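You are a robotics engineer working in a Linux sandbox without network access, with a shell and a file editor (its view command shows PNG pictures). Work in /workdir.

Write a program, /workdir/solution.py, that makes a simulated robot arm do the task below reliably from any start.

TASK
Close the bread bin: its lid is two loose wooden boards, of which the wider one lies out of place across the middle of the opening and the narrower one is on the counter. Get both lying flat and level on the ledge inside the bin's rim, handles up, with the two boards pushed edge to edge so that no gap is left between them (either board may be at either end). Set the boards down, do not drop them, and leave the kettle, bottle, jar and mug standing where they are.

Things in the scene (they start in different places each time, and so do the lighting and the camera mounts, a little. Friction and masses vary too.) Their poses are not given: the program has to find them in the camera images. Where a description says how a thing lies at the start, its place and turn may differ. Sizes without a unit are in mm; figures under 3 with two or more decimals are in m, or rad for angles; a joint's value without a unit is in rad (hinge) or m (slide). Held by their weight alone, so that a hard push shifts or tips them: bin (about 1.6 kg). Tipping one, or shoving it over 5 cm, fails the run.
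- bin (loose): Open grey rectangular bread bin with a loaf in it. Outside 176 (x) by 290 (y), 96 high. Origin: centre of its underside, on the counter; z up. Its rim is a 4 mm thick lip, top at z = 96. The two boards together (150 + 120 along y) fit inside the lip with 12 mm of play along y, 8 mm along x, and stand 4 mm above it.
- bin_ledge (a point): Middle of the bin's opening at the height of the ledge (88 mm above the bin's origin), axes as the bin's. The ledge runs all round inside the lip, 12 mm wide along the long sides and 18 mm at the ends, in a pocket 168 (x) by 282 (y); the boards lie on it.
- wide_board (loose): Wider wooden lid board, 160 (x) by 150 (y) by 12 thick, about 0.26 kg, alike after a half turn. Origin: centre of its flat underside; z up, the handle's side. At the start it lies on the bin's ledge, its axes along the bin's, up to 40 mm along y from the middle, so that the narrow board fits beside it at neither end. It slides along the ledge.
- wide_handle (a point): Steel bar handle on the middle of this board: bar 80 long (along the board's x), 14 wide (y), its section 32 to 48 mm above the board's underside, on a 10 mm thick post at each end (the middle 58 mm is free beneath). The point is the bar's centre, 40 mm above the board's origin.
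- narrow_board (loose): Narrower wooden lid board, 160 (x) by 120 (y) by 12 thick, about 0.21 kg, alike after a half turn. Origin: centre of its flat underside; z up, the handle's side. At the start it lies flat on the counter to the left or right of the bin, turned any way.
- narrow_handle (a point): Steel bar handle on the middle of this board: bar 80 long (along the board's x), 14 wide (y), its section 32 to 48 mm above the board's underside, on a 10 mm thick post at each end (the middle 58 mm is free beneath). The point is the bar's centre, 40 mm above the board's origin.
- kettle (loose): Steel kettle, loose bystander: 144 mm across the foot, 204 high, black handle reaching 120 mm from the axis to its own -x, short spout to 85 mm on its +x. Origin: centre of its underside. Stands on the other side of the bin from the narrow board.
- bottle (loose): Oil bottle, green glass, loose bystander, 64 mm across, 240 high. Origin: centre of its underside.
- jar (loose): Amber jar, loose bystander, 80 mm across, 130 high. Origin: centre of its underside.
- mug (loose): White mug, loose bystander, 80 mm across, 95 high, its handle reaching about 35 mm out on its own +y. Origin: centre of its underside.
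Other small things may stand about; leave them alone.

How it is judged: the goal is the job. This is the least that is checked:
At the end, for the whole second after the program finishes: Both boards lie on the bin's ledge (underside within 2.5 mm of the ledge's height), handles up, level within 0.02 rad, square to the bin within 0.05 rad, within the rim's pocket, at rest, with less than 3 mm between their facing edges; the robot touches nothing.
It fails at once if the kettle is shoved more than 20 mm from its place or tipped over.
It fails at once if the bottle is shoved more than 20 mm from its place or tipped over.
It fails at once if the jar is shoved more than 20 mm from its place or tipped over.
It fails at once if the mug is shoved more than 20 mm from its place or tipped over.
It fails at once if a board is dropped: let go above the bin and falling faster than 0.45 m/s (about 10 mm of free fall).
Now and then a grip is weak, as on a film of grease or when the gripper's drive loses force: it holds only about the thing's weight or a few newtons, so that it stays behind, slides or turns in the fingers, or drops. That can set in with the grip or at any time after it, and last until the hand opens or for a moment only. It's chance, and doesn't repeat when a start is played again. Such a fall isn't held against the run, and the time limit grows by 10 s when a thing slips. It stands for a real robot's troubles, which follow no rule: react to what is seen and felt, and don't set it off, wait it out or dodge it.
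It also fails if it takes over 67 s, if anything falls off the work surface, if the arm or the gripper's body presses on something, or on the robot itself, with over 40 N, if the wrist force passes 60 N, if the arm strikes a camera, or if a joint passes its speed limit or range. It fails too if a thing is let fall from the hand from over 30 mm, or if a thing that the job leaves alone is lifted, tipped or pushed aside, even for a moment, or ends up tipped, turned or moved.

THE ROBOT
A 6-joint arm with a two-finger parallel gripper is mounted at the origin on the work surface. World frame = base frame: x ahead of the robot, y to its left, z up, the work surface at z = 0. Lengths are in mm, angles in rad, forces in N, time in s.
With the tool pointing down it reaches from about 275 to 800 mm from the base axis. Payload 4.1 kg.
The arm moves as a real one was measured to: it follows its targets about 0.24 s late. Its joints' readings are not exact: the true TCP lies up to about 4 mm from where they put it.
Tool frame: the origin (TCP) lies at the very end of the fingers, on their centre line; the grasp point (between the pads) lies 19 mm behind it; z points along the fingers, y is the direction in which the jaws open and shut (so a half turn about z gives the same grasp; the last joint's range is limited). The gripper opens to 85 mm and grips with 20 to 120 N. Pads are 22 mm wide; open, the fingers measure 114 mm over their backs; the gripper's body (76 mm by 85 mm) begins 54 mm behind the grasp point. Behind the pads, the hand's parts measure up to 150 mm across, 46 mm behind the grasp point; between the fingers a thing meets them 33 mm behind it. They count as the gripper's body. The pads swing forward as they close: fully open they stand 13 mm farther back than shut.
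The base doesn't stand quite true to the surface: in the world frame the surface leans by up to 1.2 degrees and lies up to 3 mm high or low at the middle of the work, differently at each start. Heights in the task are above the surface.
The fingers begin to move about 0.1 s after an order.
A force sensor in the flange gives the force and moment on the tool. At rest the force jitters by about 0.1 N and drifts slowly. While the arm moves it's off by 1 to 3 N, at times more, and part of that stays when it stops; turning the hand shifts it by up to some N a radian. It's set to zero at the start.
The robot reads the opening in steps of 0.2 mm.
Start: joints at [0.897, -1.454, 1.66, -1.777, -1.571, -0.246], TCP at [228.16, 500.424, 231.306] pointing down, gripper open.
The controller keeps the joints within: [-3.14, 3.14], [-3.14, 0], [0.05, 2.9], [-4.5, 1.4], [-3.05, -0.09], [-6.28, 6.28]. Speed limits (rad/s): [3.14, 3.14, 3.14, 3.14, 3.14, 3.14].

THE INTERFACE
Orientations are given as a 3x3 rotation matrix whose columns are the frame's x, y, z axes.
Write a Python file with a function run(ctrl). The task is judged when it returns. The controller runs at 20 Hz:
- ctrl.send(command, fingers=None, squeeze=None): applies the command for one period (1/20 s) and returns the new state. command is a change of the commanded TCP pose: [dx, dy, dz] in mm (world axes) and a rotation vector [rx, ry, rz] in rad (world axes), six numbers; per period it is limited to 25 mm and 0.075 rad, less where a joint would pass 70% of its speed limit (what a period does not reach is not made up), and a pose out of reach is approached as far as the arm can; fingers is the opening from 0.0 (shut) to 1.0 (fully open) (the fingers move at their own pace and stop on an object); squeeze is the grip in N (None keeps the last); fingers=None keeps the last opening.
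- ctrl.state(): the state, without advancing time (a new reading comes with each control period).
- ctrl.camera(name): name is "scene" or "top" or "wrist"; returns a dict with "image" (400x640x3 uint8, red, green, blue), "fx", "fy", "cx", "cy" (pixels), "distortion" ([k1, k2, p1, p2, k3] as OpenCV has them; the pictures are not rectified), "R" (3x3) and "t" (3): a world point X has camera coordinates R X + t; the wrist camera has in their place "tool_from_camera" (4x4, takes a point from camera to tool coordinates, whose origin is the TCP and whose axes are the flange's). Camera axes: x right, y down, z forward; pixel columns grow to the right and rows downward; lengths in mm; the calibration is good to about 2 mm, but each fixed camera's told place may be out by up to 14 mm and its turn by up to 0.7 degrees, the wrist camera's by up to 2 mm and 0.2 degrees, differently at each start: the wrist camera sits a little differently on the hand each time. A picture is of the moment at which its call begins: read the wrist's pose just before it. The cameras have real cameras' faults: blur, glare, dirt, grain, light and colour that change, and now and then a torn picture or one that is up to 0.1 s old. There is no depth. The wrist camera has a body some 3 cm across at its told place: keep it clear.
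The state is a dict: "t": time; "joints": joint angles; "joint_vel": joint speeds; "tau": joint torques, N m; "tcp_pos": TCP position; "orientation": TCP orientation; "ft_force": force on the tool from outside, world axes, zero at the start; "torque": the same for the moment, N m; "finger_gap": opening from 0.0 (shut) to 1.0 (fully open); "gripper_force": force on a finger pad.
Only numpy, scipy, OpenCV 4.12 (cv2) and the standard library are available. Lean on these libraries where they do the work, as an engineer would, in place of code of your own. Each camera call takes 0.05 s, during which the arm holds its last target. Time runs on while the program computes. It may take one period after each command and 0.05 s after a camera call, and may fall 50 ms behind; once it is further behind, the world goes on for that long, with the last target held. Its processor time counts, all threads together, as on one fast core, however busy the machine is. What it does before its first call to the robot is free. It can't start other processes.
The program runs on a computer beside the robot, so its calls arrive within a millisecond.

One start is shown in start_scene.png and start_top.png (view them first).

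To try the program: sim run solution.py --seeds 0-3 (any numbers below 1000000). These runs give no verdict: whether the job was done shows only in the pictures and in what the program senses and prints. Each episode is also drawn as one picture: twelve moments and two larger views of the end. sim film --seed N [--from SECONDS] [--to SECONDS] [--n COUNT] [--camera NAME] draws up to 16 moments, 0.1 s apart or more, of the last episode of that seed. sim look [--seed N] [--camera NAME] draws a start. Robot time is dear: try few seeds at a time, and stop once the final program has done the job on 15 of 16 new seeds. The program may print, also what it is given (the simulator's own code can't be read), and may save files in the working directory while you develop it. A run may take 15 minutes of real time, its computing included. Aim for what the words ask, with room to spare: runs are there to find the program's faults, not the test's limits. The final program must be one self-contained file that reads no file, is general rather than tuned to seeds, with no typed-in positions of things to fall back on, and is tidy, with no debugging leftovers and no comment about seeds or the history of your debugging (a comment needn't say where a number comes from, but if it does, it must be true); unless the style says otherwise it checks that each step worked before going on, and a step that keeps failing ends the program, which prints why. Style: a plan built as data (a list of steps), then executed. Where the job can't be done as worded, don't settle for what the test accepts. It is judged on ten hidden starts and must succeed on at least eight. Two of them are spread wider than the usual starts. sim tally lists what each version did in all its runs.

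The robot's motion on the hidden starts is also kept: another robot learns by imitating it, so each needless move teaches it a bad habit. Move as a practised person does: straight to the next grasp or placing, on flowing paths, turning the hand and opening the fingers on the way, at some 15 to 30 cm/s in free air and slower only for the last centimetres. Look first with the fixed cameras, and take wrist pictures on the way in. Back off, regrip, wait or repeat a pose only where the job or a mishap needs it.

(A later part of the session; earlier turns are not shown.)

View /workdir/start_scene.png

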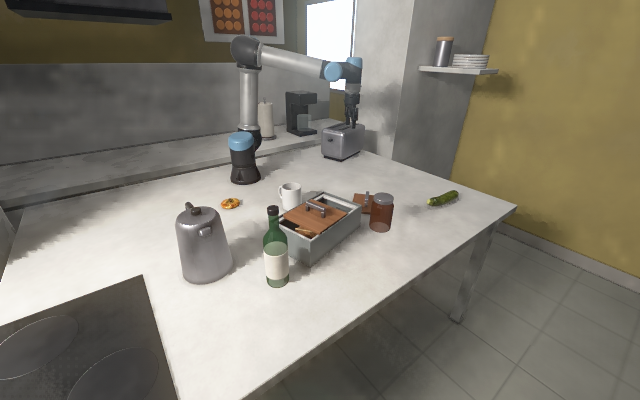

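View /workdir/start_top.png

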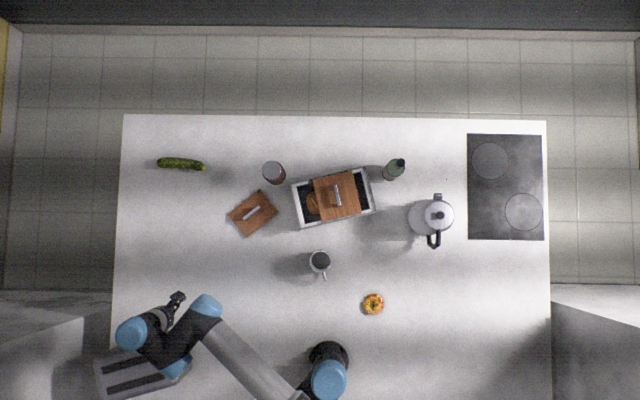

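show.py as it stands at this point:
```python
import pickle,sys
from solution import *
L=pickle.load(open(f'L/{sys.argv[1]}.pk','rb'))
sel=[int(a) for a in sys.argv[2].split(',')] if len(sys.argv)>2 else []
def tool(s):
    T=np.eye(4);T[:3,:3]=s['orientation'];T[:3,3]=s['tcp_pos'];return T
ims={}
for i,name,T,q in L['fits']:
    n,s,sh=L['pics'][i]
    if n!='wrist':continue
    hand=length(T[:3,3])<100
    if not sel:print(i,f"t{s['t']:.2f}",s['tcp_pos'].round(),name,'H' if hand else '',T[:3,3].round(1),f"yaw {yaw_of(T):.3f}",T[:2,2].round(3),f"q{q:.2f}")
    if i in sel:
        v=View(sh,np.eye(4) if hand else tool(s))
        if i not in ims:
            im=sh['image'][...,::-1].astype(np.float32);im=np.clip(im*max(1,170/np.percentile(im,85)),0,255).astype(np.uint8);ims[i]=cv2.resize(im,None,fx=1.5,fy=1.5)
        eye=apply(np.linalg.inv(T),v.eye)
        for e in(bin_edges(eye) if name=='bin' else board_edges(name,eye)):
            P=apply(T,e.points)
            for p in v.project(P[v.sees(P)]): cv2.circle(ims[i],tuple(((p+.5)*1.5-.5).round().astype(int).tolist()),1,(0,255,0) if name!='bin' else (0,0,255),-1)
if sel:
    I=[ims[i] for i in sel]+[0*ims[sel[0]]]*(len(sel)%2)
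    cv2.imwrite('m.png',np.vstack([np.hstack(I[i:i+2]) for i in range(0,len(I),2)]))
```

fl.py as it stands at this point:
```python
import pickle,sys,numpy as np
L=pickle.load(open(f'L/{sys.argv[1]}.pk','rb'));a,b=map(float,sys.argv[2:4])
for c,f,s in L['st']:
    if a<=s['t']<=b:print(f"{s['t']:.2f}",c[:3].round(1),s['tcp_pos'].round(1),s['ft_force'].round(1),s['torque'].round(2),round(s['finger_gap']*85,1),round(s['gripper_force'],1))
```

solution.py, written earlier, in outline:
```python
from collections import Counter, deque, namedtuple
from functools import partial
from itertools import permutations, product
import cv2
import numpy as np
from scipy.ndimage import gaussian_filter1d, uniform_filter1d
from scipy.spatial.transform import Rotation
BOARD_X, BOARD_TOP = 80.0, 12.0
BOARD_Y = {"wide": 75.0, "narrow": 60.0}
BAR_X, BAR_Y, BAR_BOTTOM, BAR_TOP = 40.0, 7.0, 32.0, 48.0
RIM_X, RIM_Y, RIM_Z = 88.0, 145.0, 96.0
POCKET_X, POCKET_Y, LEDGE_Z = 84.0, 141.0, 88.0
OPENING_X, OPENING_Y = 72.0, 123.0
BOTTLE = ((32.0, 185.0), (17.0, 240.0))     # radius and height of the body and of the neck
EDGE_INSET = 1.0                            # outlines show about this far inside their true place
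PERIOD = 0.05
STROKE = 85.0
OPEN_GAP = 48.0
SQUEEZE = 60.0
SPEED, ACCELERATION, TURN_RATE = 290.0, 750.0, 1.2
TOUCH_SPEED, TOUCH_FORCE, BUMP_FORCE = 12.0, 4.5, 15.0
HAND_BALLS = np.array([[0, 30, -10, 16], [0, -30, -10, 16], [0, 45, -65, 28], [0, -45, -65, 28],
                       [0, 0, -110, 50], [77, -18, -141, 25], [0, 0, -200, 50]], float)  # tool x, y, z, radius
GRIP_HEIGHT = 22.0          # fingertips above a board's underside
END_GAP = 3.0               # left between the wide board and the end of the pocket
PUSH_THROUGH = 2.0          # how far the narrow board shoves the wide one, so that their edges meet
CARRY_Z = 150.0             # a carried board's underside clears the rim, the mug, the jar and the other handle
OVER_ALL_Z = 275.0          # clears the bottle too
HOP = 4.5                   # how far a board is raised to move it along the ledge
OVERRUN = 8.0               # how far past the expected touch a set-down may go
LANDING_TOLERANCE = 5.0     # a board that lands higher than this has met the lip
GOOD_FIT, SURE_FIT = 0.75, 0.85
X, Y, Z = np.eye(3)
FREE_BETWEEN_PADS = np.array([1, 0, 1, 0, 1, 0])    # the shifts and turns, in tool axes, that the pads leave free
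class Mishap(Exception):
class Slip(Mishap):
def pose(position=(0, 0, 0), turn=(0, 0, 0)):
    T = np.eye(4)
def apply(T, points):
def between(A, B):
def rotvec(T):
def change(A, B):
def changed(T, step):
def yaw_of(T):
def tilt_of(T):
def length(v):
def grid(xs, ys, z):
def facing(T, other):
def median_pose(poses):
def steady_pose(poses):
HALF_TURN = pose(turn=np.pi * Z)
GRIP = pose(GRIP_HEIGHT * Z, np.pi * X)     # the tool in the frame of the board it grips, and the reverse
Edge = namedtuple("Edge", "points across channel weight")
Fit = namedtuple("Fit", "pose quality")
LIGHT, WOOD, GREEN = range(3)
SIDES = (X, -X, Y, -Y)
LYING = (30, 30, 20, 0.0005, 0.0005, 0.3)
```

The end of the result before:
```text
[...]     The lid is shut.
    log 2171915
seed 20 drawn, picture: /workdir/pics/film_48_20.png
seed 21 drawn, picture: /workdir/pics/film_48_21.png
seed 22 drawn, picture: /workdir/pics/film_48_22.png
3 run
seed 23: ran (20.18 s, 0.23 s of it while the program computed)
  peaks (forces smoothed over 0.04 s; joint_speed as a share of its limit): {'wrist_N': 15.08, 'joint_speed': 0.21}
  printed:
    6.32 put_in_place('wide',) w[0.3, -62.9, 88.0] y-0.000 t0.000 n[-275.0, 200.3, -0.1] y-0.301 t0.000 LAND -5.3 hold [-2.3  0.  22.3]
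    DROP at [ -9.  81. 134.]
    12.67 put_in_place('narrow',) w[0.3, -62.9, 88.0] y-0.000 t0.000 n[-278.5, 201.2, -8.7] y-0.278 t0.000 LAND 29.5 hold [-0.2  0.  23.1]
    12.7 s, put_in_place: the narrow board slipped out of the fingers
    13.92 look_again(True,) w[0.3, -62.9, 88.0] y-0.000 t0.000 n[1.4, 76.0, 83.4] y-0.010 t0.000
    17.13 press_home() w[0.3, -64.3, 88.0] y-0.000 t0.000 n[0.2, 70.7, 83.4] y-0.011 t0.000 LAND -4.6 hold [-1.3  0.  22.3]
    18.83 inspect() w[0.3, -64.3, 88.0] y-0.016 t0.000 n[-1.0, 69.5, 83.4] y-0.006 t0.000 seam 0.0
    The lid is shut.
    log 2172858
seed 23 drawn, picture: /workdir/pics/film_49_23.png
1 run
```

```bash
cd /workdir; python - <<'E'
import pickle,cv2,numpy as np
I=[]
for k,ts in(('2171876',(12.8,15)),('2172263',(12.6,18)),('2171915',(11.7,21.6))):
    L=pickle.load(open(f'L/{k}.pk','rb'))
    for t in ts:
        i=min(range(len(L['pics'])),key=lambda i:abs(L['pics'][i][1]['t']-t));print(k,i);im=L['pics'][i][2]['image'][...,::-1].astype(float);I.append(np.clip(im*max(1,170/np.percentile(im,85)),0,255).astype(np.uint8))
cv2.imwrite('m.png',np.vstack([np.hstack(I[0::2]),np.hstack(I[1::2])]))
E
python show.py 2172858 | head -22; python fl.py 2172858 4.1 6.4; python fl.py 2171915 14.0 14.9; python show.py 2171915 | awk '$1>=19 && $1<24'
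```

View /workdir/m.png

```text
2171876 22
2171876 24
2172263 21
2172263 36
2171915 20
2171915 42
2 t2.67 [635.  89. 238.] wide  [705.2  25.1  96.7] yaw -0.277 [-0. -0.] q0.90
2 t2.67 [635.  89. 238.] bin  [699.1  -3.3   5.2] yaw -0.266 [-0. -0.] q0.94
3 t2.87 [669.  54. 232.] wide  [706.   24.4  96.5] yaw -0.269 [-0. -0.] q0.91
3 t2.87 [669.  54. 232.] bin  [698.3  -3.8   5. ] yaw -0.262 [-0. -0.] q0.93
4 t3.07 [691.  35. 216.] wide  [706.   24.1  96.9] yaw -0.263 [-0. -0.] q0.83
4 t3.07 [691.  35. 216.] bin  [697.1  -4.2   3.9] yaw -0.259 [-0. -0.] q0.89
5 t3.27 [702.  26. 184.] wide  [706.5  23.   96.8] yaw -0.246 [-0. -0.] q0.82
5 t3.27 [702.  26. 184.] bin  [696.5  -4.5   3.4] yaw -0.260 [-0. -0.] q0.96
6 t3.47 [705.  25. 153.] wide  [707.   22.8  95.7] yaw -0.253 [-0. -0.] q0.68
7 t4.22 [706.  24. 119.] wide  [703.2  22.6  96.8] yaw -0.263 [-0. -0.] q0.82
7 t4.22 [706.  24. 119.] bin  [694.8  -7.8   8.8] yaw -0.257 [-0. -0.] q0.86
8 t6.52 [683. -64. 113.] wide  [680.4 -64.5  96.8] yaw -0.261 [-0. -0.] q0.84
8 t6.52 [683. -64. 113.] bin  [695.   -2.1   8.8] yaw -0.257 [-0. -0.] q0.59
9 t8.22 [538. 173. 200.] narrow  [522.9 162.    5.8] yaw -0.485 [0. 0.] q0.04
10 t8.42 [511. 216. 195.] narrow  [477.7 263.    1.7] yaw -0.534 [-0.  0.] q1.00
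11 t8.62 [493. 243. 177.] narrow  [478.  263.5   1.6] yaw -0.538 [-0.  0.] q1.00
12 t8.82 [483. 258. 140.] narrow  [478.4 263.    1.8] yaw -0.534 [-0.  0.] q1.00
13 t9.02 [480. 262.  98.] narrow  [478.3 262.9   0.7] yaw -0.535 [-0.  0.] q1.00
14 t9.22 [479. 263.  62.] narrow  [478.  262.7   0.5] yaw -0.535 [-0.  0.] q1.00
15 t9.97 [478. 263.  23.] narrow  [4.776e+02 2.622e+02 1.000e-01] yaw -0.535 [-0.004  0.002] q1.00
16 t10.27 [478. 263.  27.] narrow  [477.2 262.    3.2] yaw -0.535 [-0.012  0.008] q1.00
17 t10.57 [478. 263.  63.] narrow  [477.6 262.2  39.2] yaw -0.535 [-0.013  0.009] q1.00
4.12 [0. 0. 0.] [706.   24.1 119.3] [-3.9 -7.6  1.2] [ 0.06 -0.04  0.04] 27.3 0.0
4.17 [0. 0. 0.] [706.   24.1 119.1] [-3.8 -7.7  1. ] [ 0.05 -0.03  0.02] 19.8 0.0
4.22 [0. 0. 0.] [706.1  24.1 119.1] [-8.5 -7.2 12.3] [-0.17  1.29  0.07] 12.8 49.7
4.32 [-0.2 -0.6  1.7] [706.1  24.  119.2] [-4.9 -7.5  4.1] [0.01 0.22 0.04] 12.6 63.1
4.37 [-0.7 -2.6  1.7] [706.1  24.  119.3] [-3.2 -7.2  1.3] [ 0.09 -0.24  0.03] 12.6 62.7
4.42 [-1.3 -4.9  0.9] [705.9  23.8 119.3] [-4.3 -7.7 -2.6] [ 0.08 -0.06  0.04] 12.6 62.2
4.47 [-1.8 -6.8  0.1] [705.5  23.1 119.7] [-4.4 -7.  -3.1] [ 0.14 -0.07  0.05] 12.6 62.1
4.52 [-2.3 -8.6  0. ] [705.1  21.3 120.4] [-3.4 -7.5 -1.5] [-0.04 -0.03  0.02] 13.6 14.6
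4.57 [ -2.8 -10.4   0. ] [704.4  18.2 121.3] [-4.  -6.4 -0.2] [ 0.25 -0.1   0.03] 13.6 11.9
4.62 [-2.5 -9.3  0. ] [703.1  13.6 121.9] [-4.5 -6.6 -1.3] [ 0.26 -0.1   0.04] 13.6 11.3
4.67 [-2.1 -7.8  0. ] [701.6   7.6 122.3] [-3.7 -6.1 -1.5] [ 0.2  -0.07  0.04] 13.6 11.2
4.72 [-1.8 -6.5  0. ] [6.998e+02 5.000e-01 1.226e+02] [-3.3 -6.  -1.3] [ 0.14 -0.06  0.04] 13.6 11.1
4.77 [-1.5 -5.5  0. ] [697.9  -6.9 122.9] [-3.3 -7.4  0.1] [ 0.08 -0.06  0.01] 13.6 11.0
4.82 [-1.2 -4.6  0. ] [696.  -14.3 123. ] [-3.2 -6.5 -0.7] [ 0.07 -0.05  0.04] 13.6 11.0
4.87 [-1.  -3.9  0. ] [694.1 -21.3 123.1] [-5.1 -6.6 -0.9] [ 0.03 -0.03  0.02] 13.6 11.0
4.92 [-0.9 -3.3  0. ] [692.4 -27.6 123.2] [-5.2 -8.2 -0.3] [ 0.04 -0.05  0.04] 13.6 11.0
4.97 [-0.7 -2.8  0. ] [690.8 -33.4 123.3] [-3.6 -7.1 -0.7] [ 0.03 -0.03  0.04] 13.6 11.0
5.02 [-0.6 -2.3  0. ] [689.4 -38.4 123.3] [-2.9 -6.4  0.1] [ 0.03 -0.03  0.03] 13.6 11.0
5.07 [-0.5 -2.   0. ] [688.2 -42.8 123.4] [-4.  -7.1  0.2] [ 0.05 -0.05  0.04] 13.6 11.0
5.12 [-0.4 -1.6  0. ] [687.2 -46.6 123.4] [-4.6 -6.6  0.4] [ 0.09 -0.06  0.03] 13.6 11.1
5.17 [-0.4 -1.4 -0. ] [686.3 -49.9 123.5] [-4.1 -7.2 -0.3] [ 0.11 -0.05  0.02] 13.6 11.1
5.22 [-0.3 -1.1 -0.3] [685.5 -52.6 123.5] [-3.5 -6.8 -1.1] [ 0.11 -0.04  0.04] 13.6 11.1
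5.27 [-0.2 -0.8 -0.5] [684.9 -55.  123.5] [-3.7 -7.1  0.6] [ 0.16 -0.05  0.04] 13.6 11.2
5.32 [-0.1 -0.5 -0.6] [684.4 -57.  123.5] [-3.8 -6.1  1.5] [ 0.22 -0.06  0.05] 13.6 11.3
5.37 [-0.1 -0.3 -0.6] [683.9 -58.7 123.4] [-3.8 -6.   0.8] [ 0.22 -0.07  0.04] 13.6 11.3
5.42 [-0.  -0.2 -0.6] [683.6 -60.  123.1] [-3.8 -7.3  0.7] [ 0.21 -0.06  0.05] 13.6 11.4
5.47 [-0.  -0.1 -0.6] [683.3 -61.1 122.7] [-3.8 -6.5  0.8] [ 0.22 -0.07  0.04] 13.6 11.6
5.52 [-0.  -0.  -0.6] [683.  -61.9 122.2] [-3.8 -6.3  1.1] [ 0.22 -0.08  0.05] 13.6 11.8
5.57 [-0.  -0.  -0.6] [682.9 -62.5 121.7] [-4.  -6.2  1.1] [ 0.23 -0.08  0.05] 13.6 12.0
5.62 [ 0.   0.  -0.6] [682.8 -62.9 121.2] [-3.6 -6.   1. ] [ 0.25 -0.08  0.04] 13.6 11.5
5.67 [ 0.   0.  -0.6] [682.7 -63.2 120.6] [-3.6 -5.9  1.3] [ 0.24 -0.09  0.04] 13.6 11.3
5.72 [ 0.   0.  -0.6] [682.6 -63.4 120.1] [-3.8 -5.9  1.5] [ 0.24 -0.1   0.04] 13.6 11.2
5.77 [ 0.   0.  -0.6] [682.6 -63.5 119.5] [-4.  -5.4  1.8] [ 0.25 -0.08  0.05] 13.6 11.2
5.82 [ 0.   0.  -0.6] [682.6 -63.6 118.9] [-3.6 -5.9  1.2] [ 0.24 -0.09  0.03] 13.6 11.2
5.87 [ 0.   0.  -0.6] [682.5 -63.6 118.3] [-3.8 -5.9  1.4] [ 0.25 -0.07  0.04] 13.6 11.2
5.92 [ 0.   0.  -0.6] [682.5 -63.7 117.7] [-4.1 -5.9  1.6] [ 0.24 -0.08  0.05] 13.6 11.2
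5.97 [ 0.   0.  -0.6] [682.5 -63.7 117.1] [-4.  -5.7  1.6] [ 0.23 -0.1   0.04] 13.6 11.2
6.02 [ 0.   0.  -0.6] [682.5 -63.7 116.5] [-4.2 -6.1  1.7] [ 0.26 -0.09  0.05] 13.6 11.2
6.07 [ 0.   0.  -0.6] [682.5 -63.8 115.9] [-4.3 -6.8  1.9] [ 0.26 -0.1   0.04] 13.6 11.2
6.12 [ 0.   0.  -0.6] [682.5 -63.8 115.3] [-3.8 -7.1  2.2] [ 0.26 -0.1   0.02] 13.6 11.2
6.17 [ 0.   0.  -0.6] [682.5 -63.8 114.7] [-4.1 -7.3  1.6] [ 0.25 -0.08  0.04] 13.8 11.2
6.22 [ 0.   0.  -0.6] [682.5 -63.8 114.1] [-3.7 -6.8  1.4] [ 0.26 -0.09  0.03] 13.8 11.2
6.27 [ 0.   0.  -0.2] [682.6 -63.8 113.8] [-5.2 -6.1  7.7] [0.31 0.36 0.02] 13.0 60.1
6.32 [0.2 0.1 2.8] [682.7 -63.9 113.7] [-8.6 -5.7 16.5] [0.49 1.39 0.  ] 13.0 61.3
6.37 [0. 0. 0.] [682.8 -63.9 113.7] [-8.4 -6.  15. ] [ 0.45  1.29 -0.02] 13.0 61.2
14.01 [-0.  -0.  -0.3] [499.7 236.   29.3] [-0.5  2.3  0.5] [ 0.06 -0.    0.09] 47.9 0.0
14.06 [0. 0. 0.] [499.5 236.   26.3] [-0.7  2.1 -0.2] [0.06 0.01 0.07] 47.9 0.0
14.11 [0. 0. 0.] [499.4 235.9  23.9] [-0.5  2.2  0.4] [ 0.06 -0.02  0.07] 47.9 0.0
14.16 [0. 0. 0.] [499.3 235.9  22.1] [-1.   2.5  0.6] [0.06 0.01 0.08] 47.9 0.0
14.21 [0. 0. 0.] [499.2 235.9  20.8] [-0.7  2.3  0.9] [0.06 0.   0.07] 47.9 0.0
14.26 [0. 0. 0.] [499.1 235.9  20. ] [-0.7  2.3  0.4] [ 0.06 -0.02  0.06] 42.2 0.0
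14.31 [0. 0. 0.] [499.1 235.8  19.4] [-0.4  1.9 -0. ] [ 0.04 -0.02  0.07] 34.7 0.0
14.36 [0. 0. 0.] [499.1 235.9  19.1] [-0.8  1.7 -0. ] [ 0.04 -0.    0.07] 27.3 0.0
14.41 [0. 0. 0.] [499.1 235.8  18.8] [-0.8  1.6  0.4] [0.04 0.   0.06] 19.8 0.0
14.46 [0. 0. 0.] [499.1 235.9  18.7] [-5.5  0.8 14.8] [-0.23  1.36 -0.02] 13.0 59.1
14.56 [0.  0.  1.9] [499.3 235.9  18.8] [-2.6  1.3  6.8] [-0.11  0.51  0.07] 13.0 60.9
14.61 [0.  0.  3.7] [499.3 235.9  18.8] [0.5 2.1 1.1] [ 0.09 -0.19  0.07] 13.0 60.4
14.66 [0.  0.  5.6] [499.1 235.8  19.1] [-0.4  2.  -0.6] [ 0.04 -0.    0.06] 18.7 0.0
14.71 [0. 0. 0.] [499.  235.8  20.3] [-1.1  2.  -1. ] [0.04 0.02 0.05] 14.5 0.0
14.76 [0. 0. 0.] [498.9 235.8  22.2] [-1.2  2.4 -2.4] [0.06 0.01 0.08] 12.8 61.9
14.81 [0. 0. 0.] [499.  235.8  24.2] [-1.   2.3  0.2] [ 0.04 -0.    0.05] 18.7 0.0
14.86 [0. 0. 0.] [499.1 235.9  25.8] [-0.8  1.7  0.8] [0.04 0.01 0.06] 26.0 0.0
19 t10.35 [453. 233. 160.] narrow  [452.8 232.2 137.4] yaw -0.268 [-0.008  0.002] q1.00
20 t11.80 [515. 167. 274.] wide  [647.5 -43.7  84.4] yaw 0.129 [-0. -0.] q1.00
20 t11.80 [515. 167. 274.] narrow  [418.6 235.1   3.1] yaw -0.010 [-0. -0.] q0.54
20 t11.80 [515. 167. 274.] bin  [636.6  24.7  -3.6] yaw 0.126 [-0. -0.] q0.90
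20 t11.80 [515. 167. 274.] narrow  [500.2 235.4  -2.5] yaw 0.017 [ 0. -0.] q0.99
20 t11.80 [515. 167. 274.] wide  [647.5 -43.7  84.4] yaw 0.129 [-0. -0.] q1.00
20 t11.80 [515. 167. 274.] narrow  [500.2 235.4  -2.5] yaw 0.017 [ 0. -0.] q0.99
20 t11.80 [515. 167. 274.] bin  [636.6  24.7  -3.6] yaw 0.126 [-0. -0.] q0.90
21 t12.06 [513. 168. 275.] narrow  [500.3 235.5  -2.1] yaw 0.016 [0. 0.] q0.99
22 t12.26 [511. 177. 275.] narrow  [500.3 235.9  -2.5] yaw 0.018 [0. 0.] q0.99
23 t12.46 [508. 198. 274.] narrow  [500.7 236.2  -2. ] yaw 0.019 [0. 0.] q1.00
```

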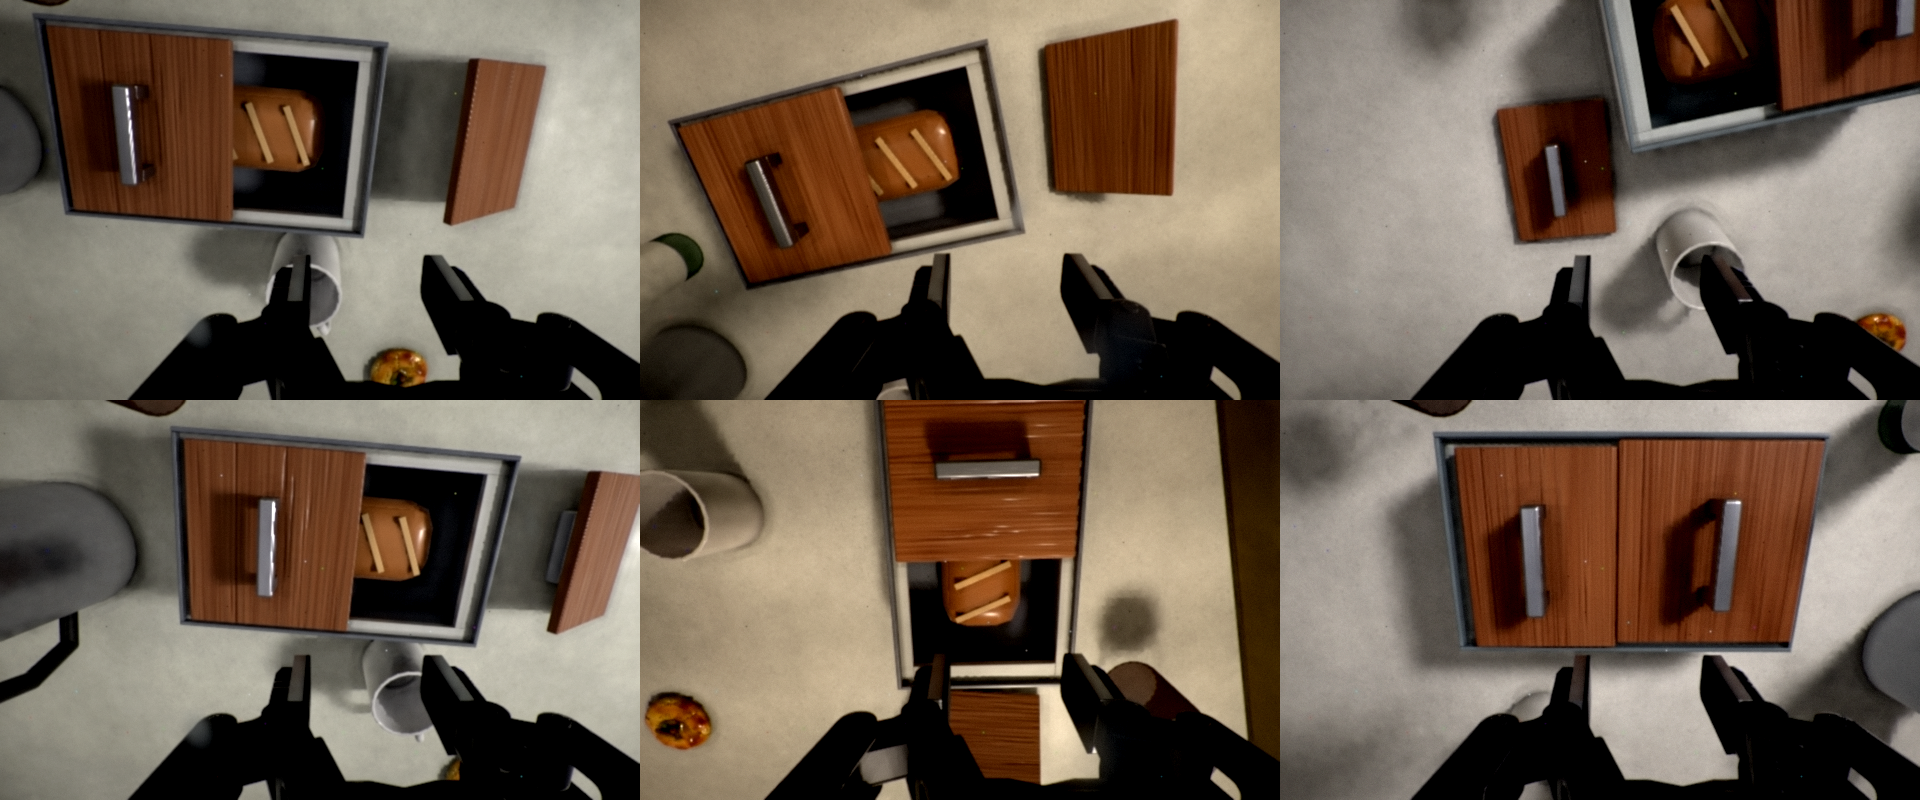

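```bash
cd /workdir; python show.py 2172858 3,5,6,7
```

View /workdir/m.png

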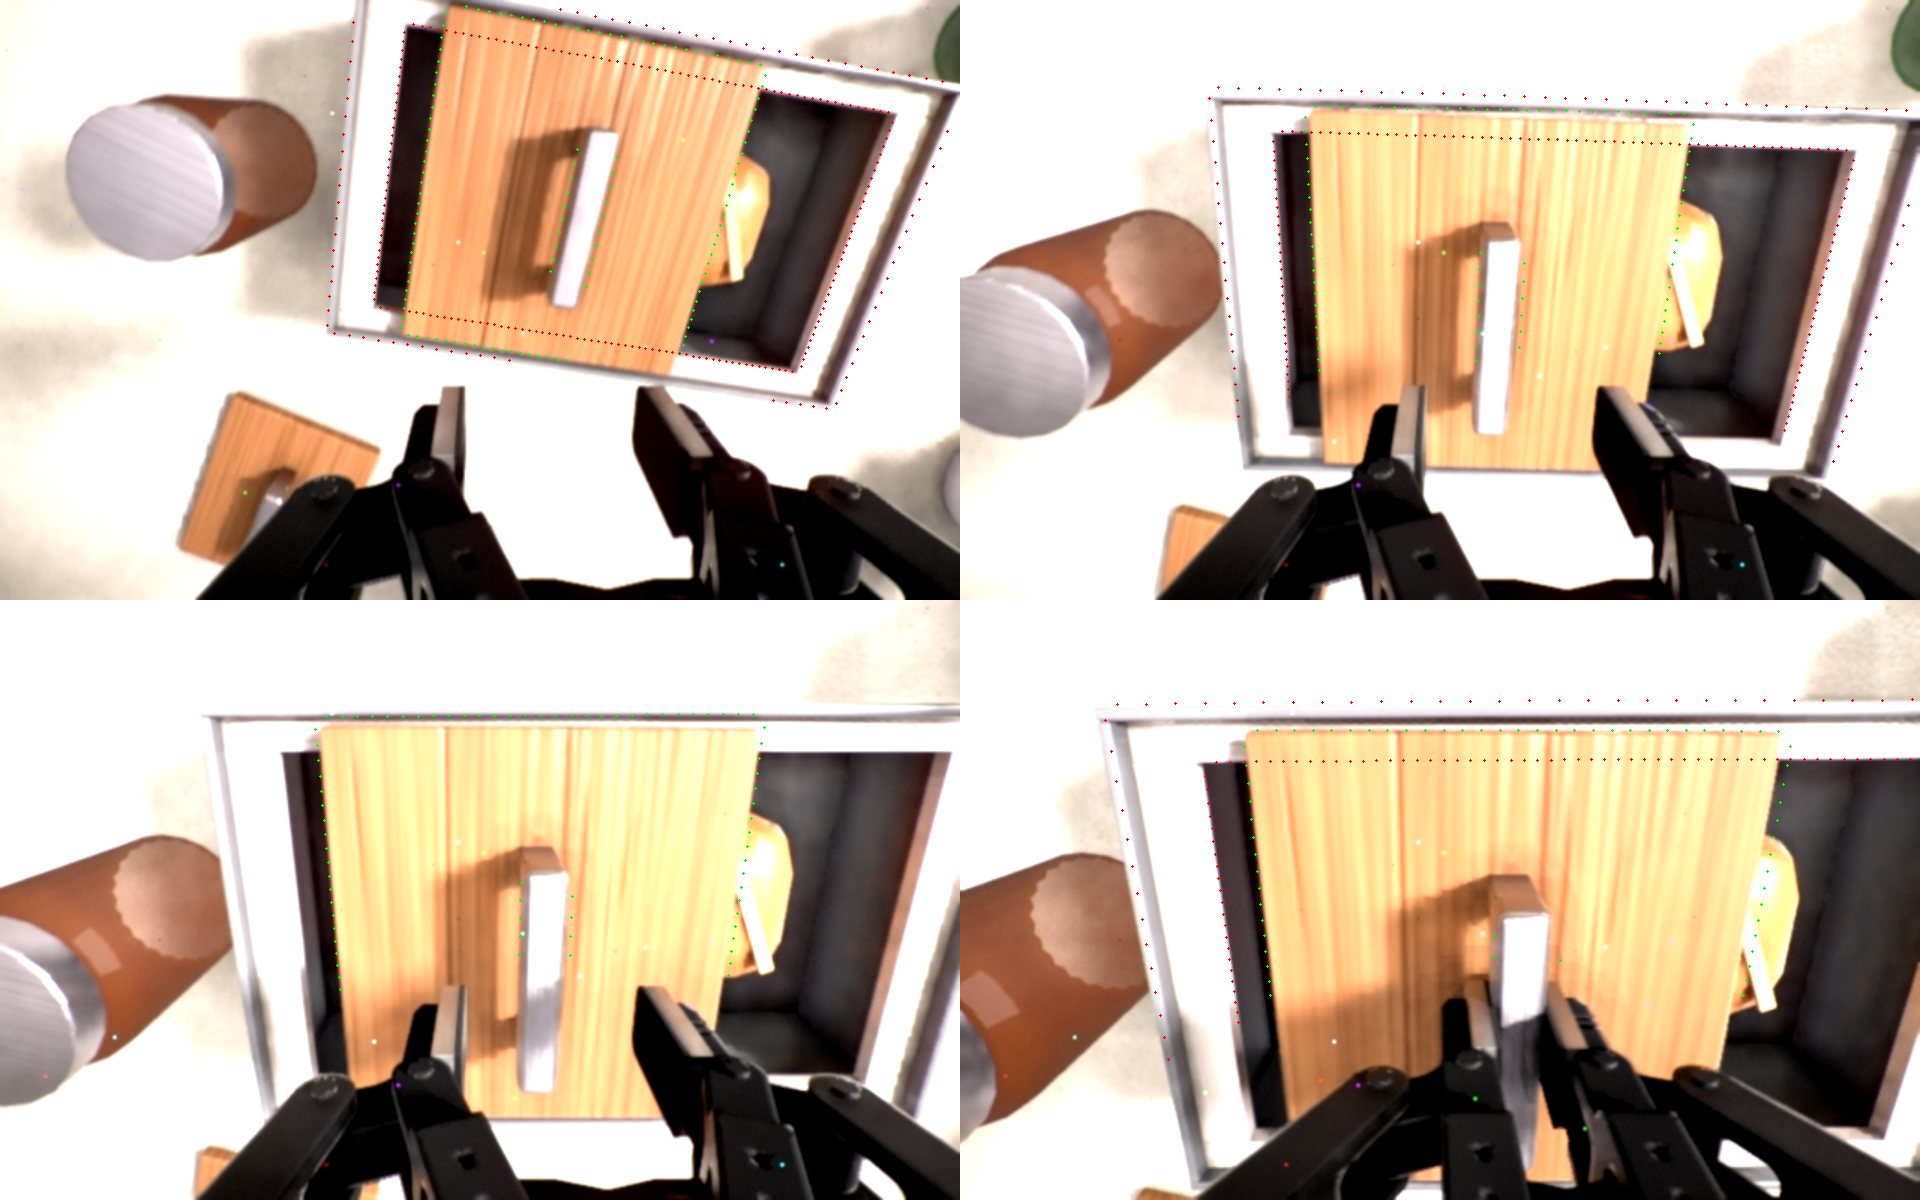

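```bash
cd /workdir; cat > t8.py <<'E'
import pickle
from solution import *
np.set_printoptions(linewidth=220)
def tool(s):
    T=np.eye(4);T[:3,:3]=s['orientation'];T[:3,3]=s['tcp_pos'];return T
L=pickle.load(open('L/2172858.pk','rb'))
for j in(5,6):
    n,s,sh=L['pics'][j];v=View(sh,tool(s));T=pose([704,23.5,93],-.26*Z)
    print(v.maps[200,300],sh['image'][200,300],v.maps[20,300],sh['image'][20,300])
    es=visible(v,T,board_edges('wide',apply(np.linalg.inv(T),v.eye)),{})
    for e in es[:4]:
        off=np.arange(-8,10,.5);val,st=profile(v,T,e,off)
        print(e.across,(np.median(val,0)*100).round().astype(int))
        for r in(14,5):
            o,t=trace_edge(v,T,e,r,v.half_pixel(T[:3,3]));print('   ',r,o.round(0)[::2])
E
python t8.py
```

```text
[ 0.5857162   0.39026302 -0.04671318] [217 143  92] [ 9.9999994e-01 -6.9940853e-10  3.4970427e-10] [255 255 255]
[1. 0. 0.] [24 24 24 24 24 24 24 24 24 24 24 24 25 25 25 25 22 16 13 13 12 10  8  6  5  4  3  1  0  0  0  0  0  0  0  0]
    14 [5. 5. 4. 4. 4. 4. 4. 4. 3. 3. 3. 3. 3. 3. 3.]
    5 [5. 5. 4. 4. 4. 4. 4. 4. 3. 3. 2. 2. 2. 2. 2.]
[0. 1. 0.] [40 42 42 42 42 43 44 45 44 42 40 37 34 34 37 44 48 44 36 26 19 13 10  9  9  9  9  9 10 10 11 12 12 13 13 13]
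    14 [1. 1. 1. 2. 2. 1. 1. 1. 1. 1. 1.]
    5 [1. 1. 1. 2. 2. 1. 1. 1. 1. 1. 1.]
[-0. -1. -0.] [23 21 20 20 20 20 20 21 21 20 19 19 19 20 21 26 28 23 21 20 20 18 16 12  8  7  7  6  6  6  6  6  6  5  5  5]
    14 [ 0.  2.  2. -1.  1. -1.  2.  1.  1.  1.]
    5 [1. 4. 2. 1. 1. 0. 2. 1. 1. 1.]
[-0. -1. -0.] [42 44 44 43 42 42 41 38 36 34 35 36 38 40 41 37 32 27 21 16 12  8  6  2  1  0  0  0  0  0  0  0  0  0  0  0]
    14 [1. 1. 1. 1.]
    5 [1. 1. 1. 1.]
[ 0.4849808   0.38925347 -0.04687876] [187 113  62] [ 1.0001094e+00 -1.6415189e-04 -1.6313756e-04] [255 255 255]
[1. 0. 0.] [18 18 18 18 18 18 18 18 18 18 19 19 20 22 24 19  8  3  5  9 10  8  6  5  3  2  0  0  0  0  0  0  0  0  0  0]
    14 [4. 4. 4. 4. 4. 4. 4. 3. 3. 3. 3. 2. 2. 2. 2.]
    5 [4. 4. 4. 4. 4. 4. 4. 3. 3. 3. 3. 3. 2. 2. 2.]
[0. 1. 0.] [32 33 33 33 34 35 35 36 35 33 31 29 27 26 29 37 43 39 30 21 15 11 10 10 10 11 12 12 12 12 12 11 11 10 10 10]
    14 [1. 1. 1. 1. 1. 1. 1. 1. 1. 1.]
    5 [1. 1. 1. 1. 1. 1. 1. 1. 1. 1.]
[-0. -1. -0.] [17 16 15 14 14 15 15 15 15 15 14 14 14 14 15 19 21 20 17 15 13 10  7  7  6  6  5  4  4  5  4  4  4  5  5  4]
    14 [-3. -2. -2.  0. -1.  2.  2.  1.  1.]
    5 [ 3.  2.  0.  0. -0.  2.  2.  1.  1.]
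[-0. -1. -0.] [43 44 43 42 39 38 36 33 30 29 29 30 31 33 36 37 33 27 20 15 11  8  5  1  0  0  0  0  0  0  0  0  0  0  0  0]
    14 [1. 1. 1.]
    5 [1. 1. 1.]
```

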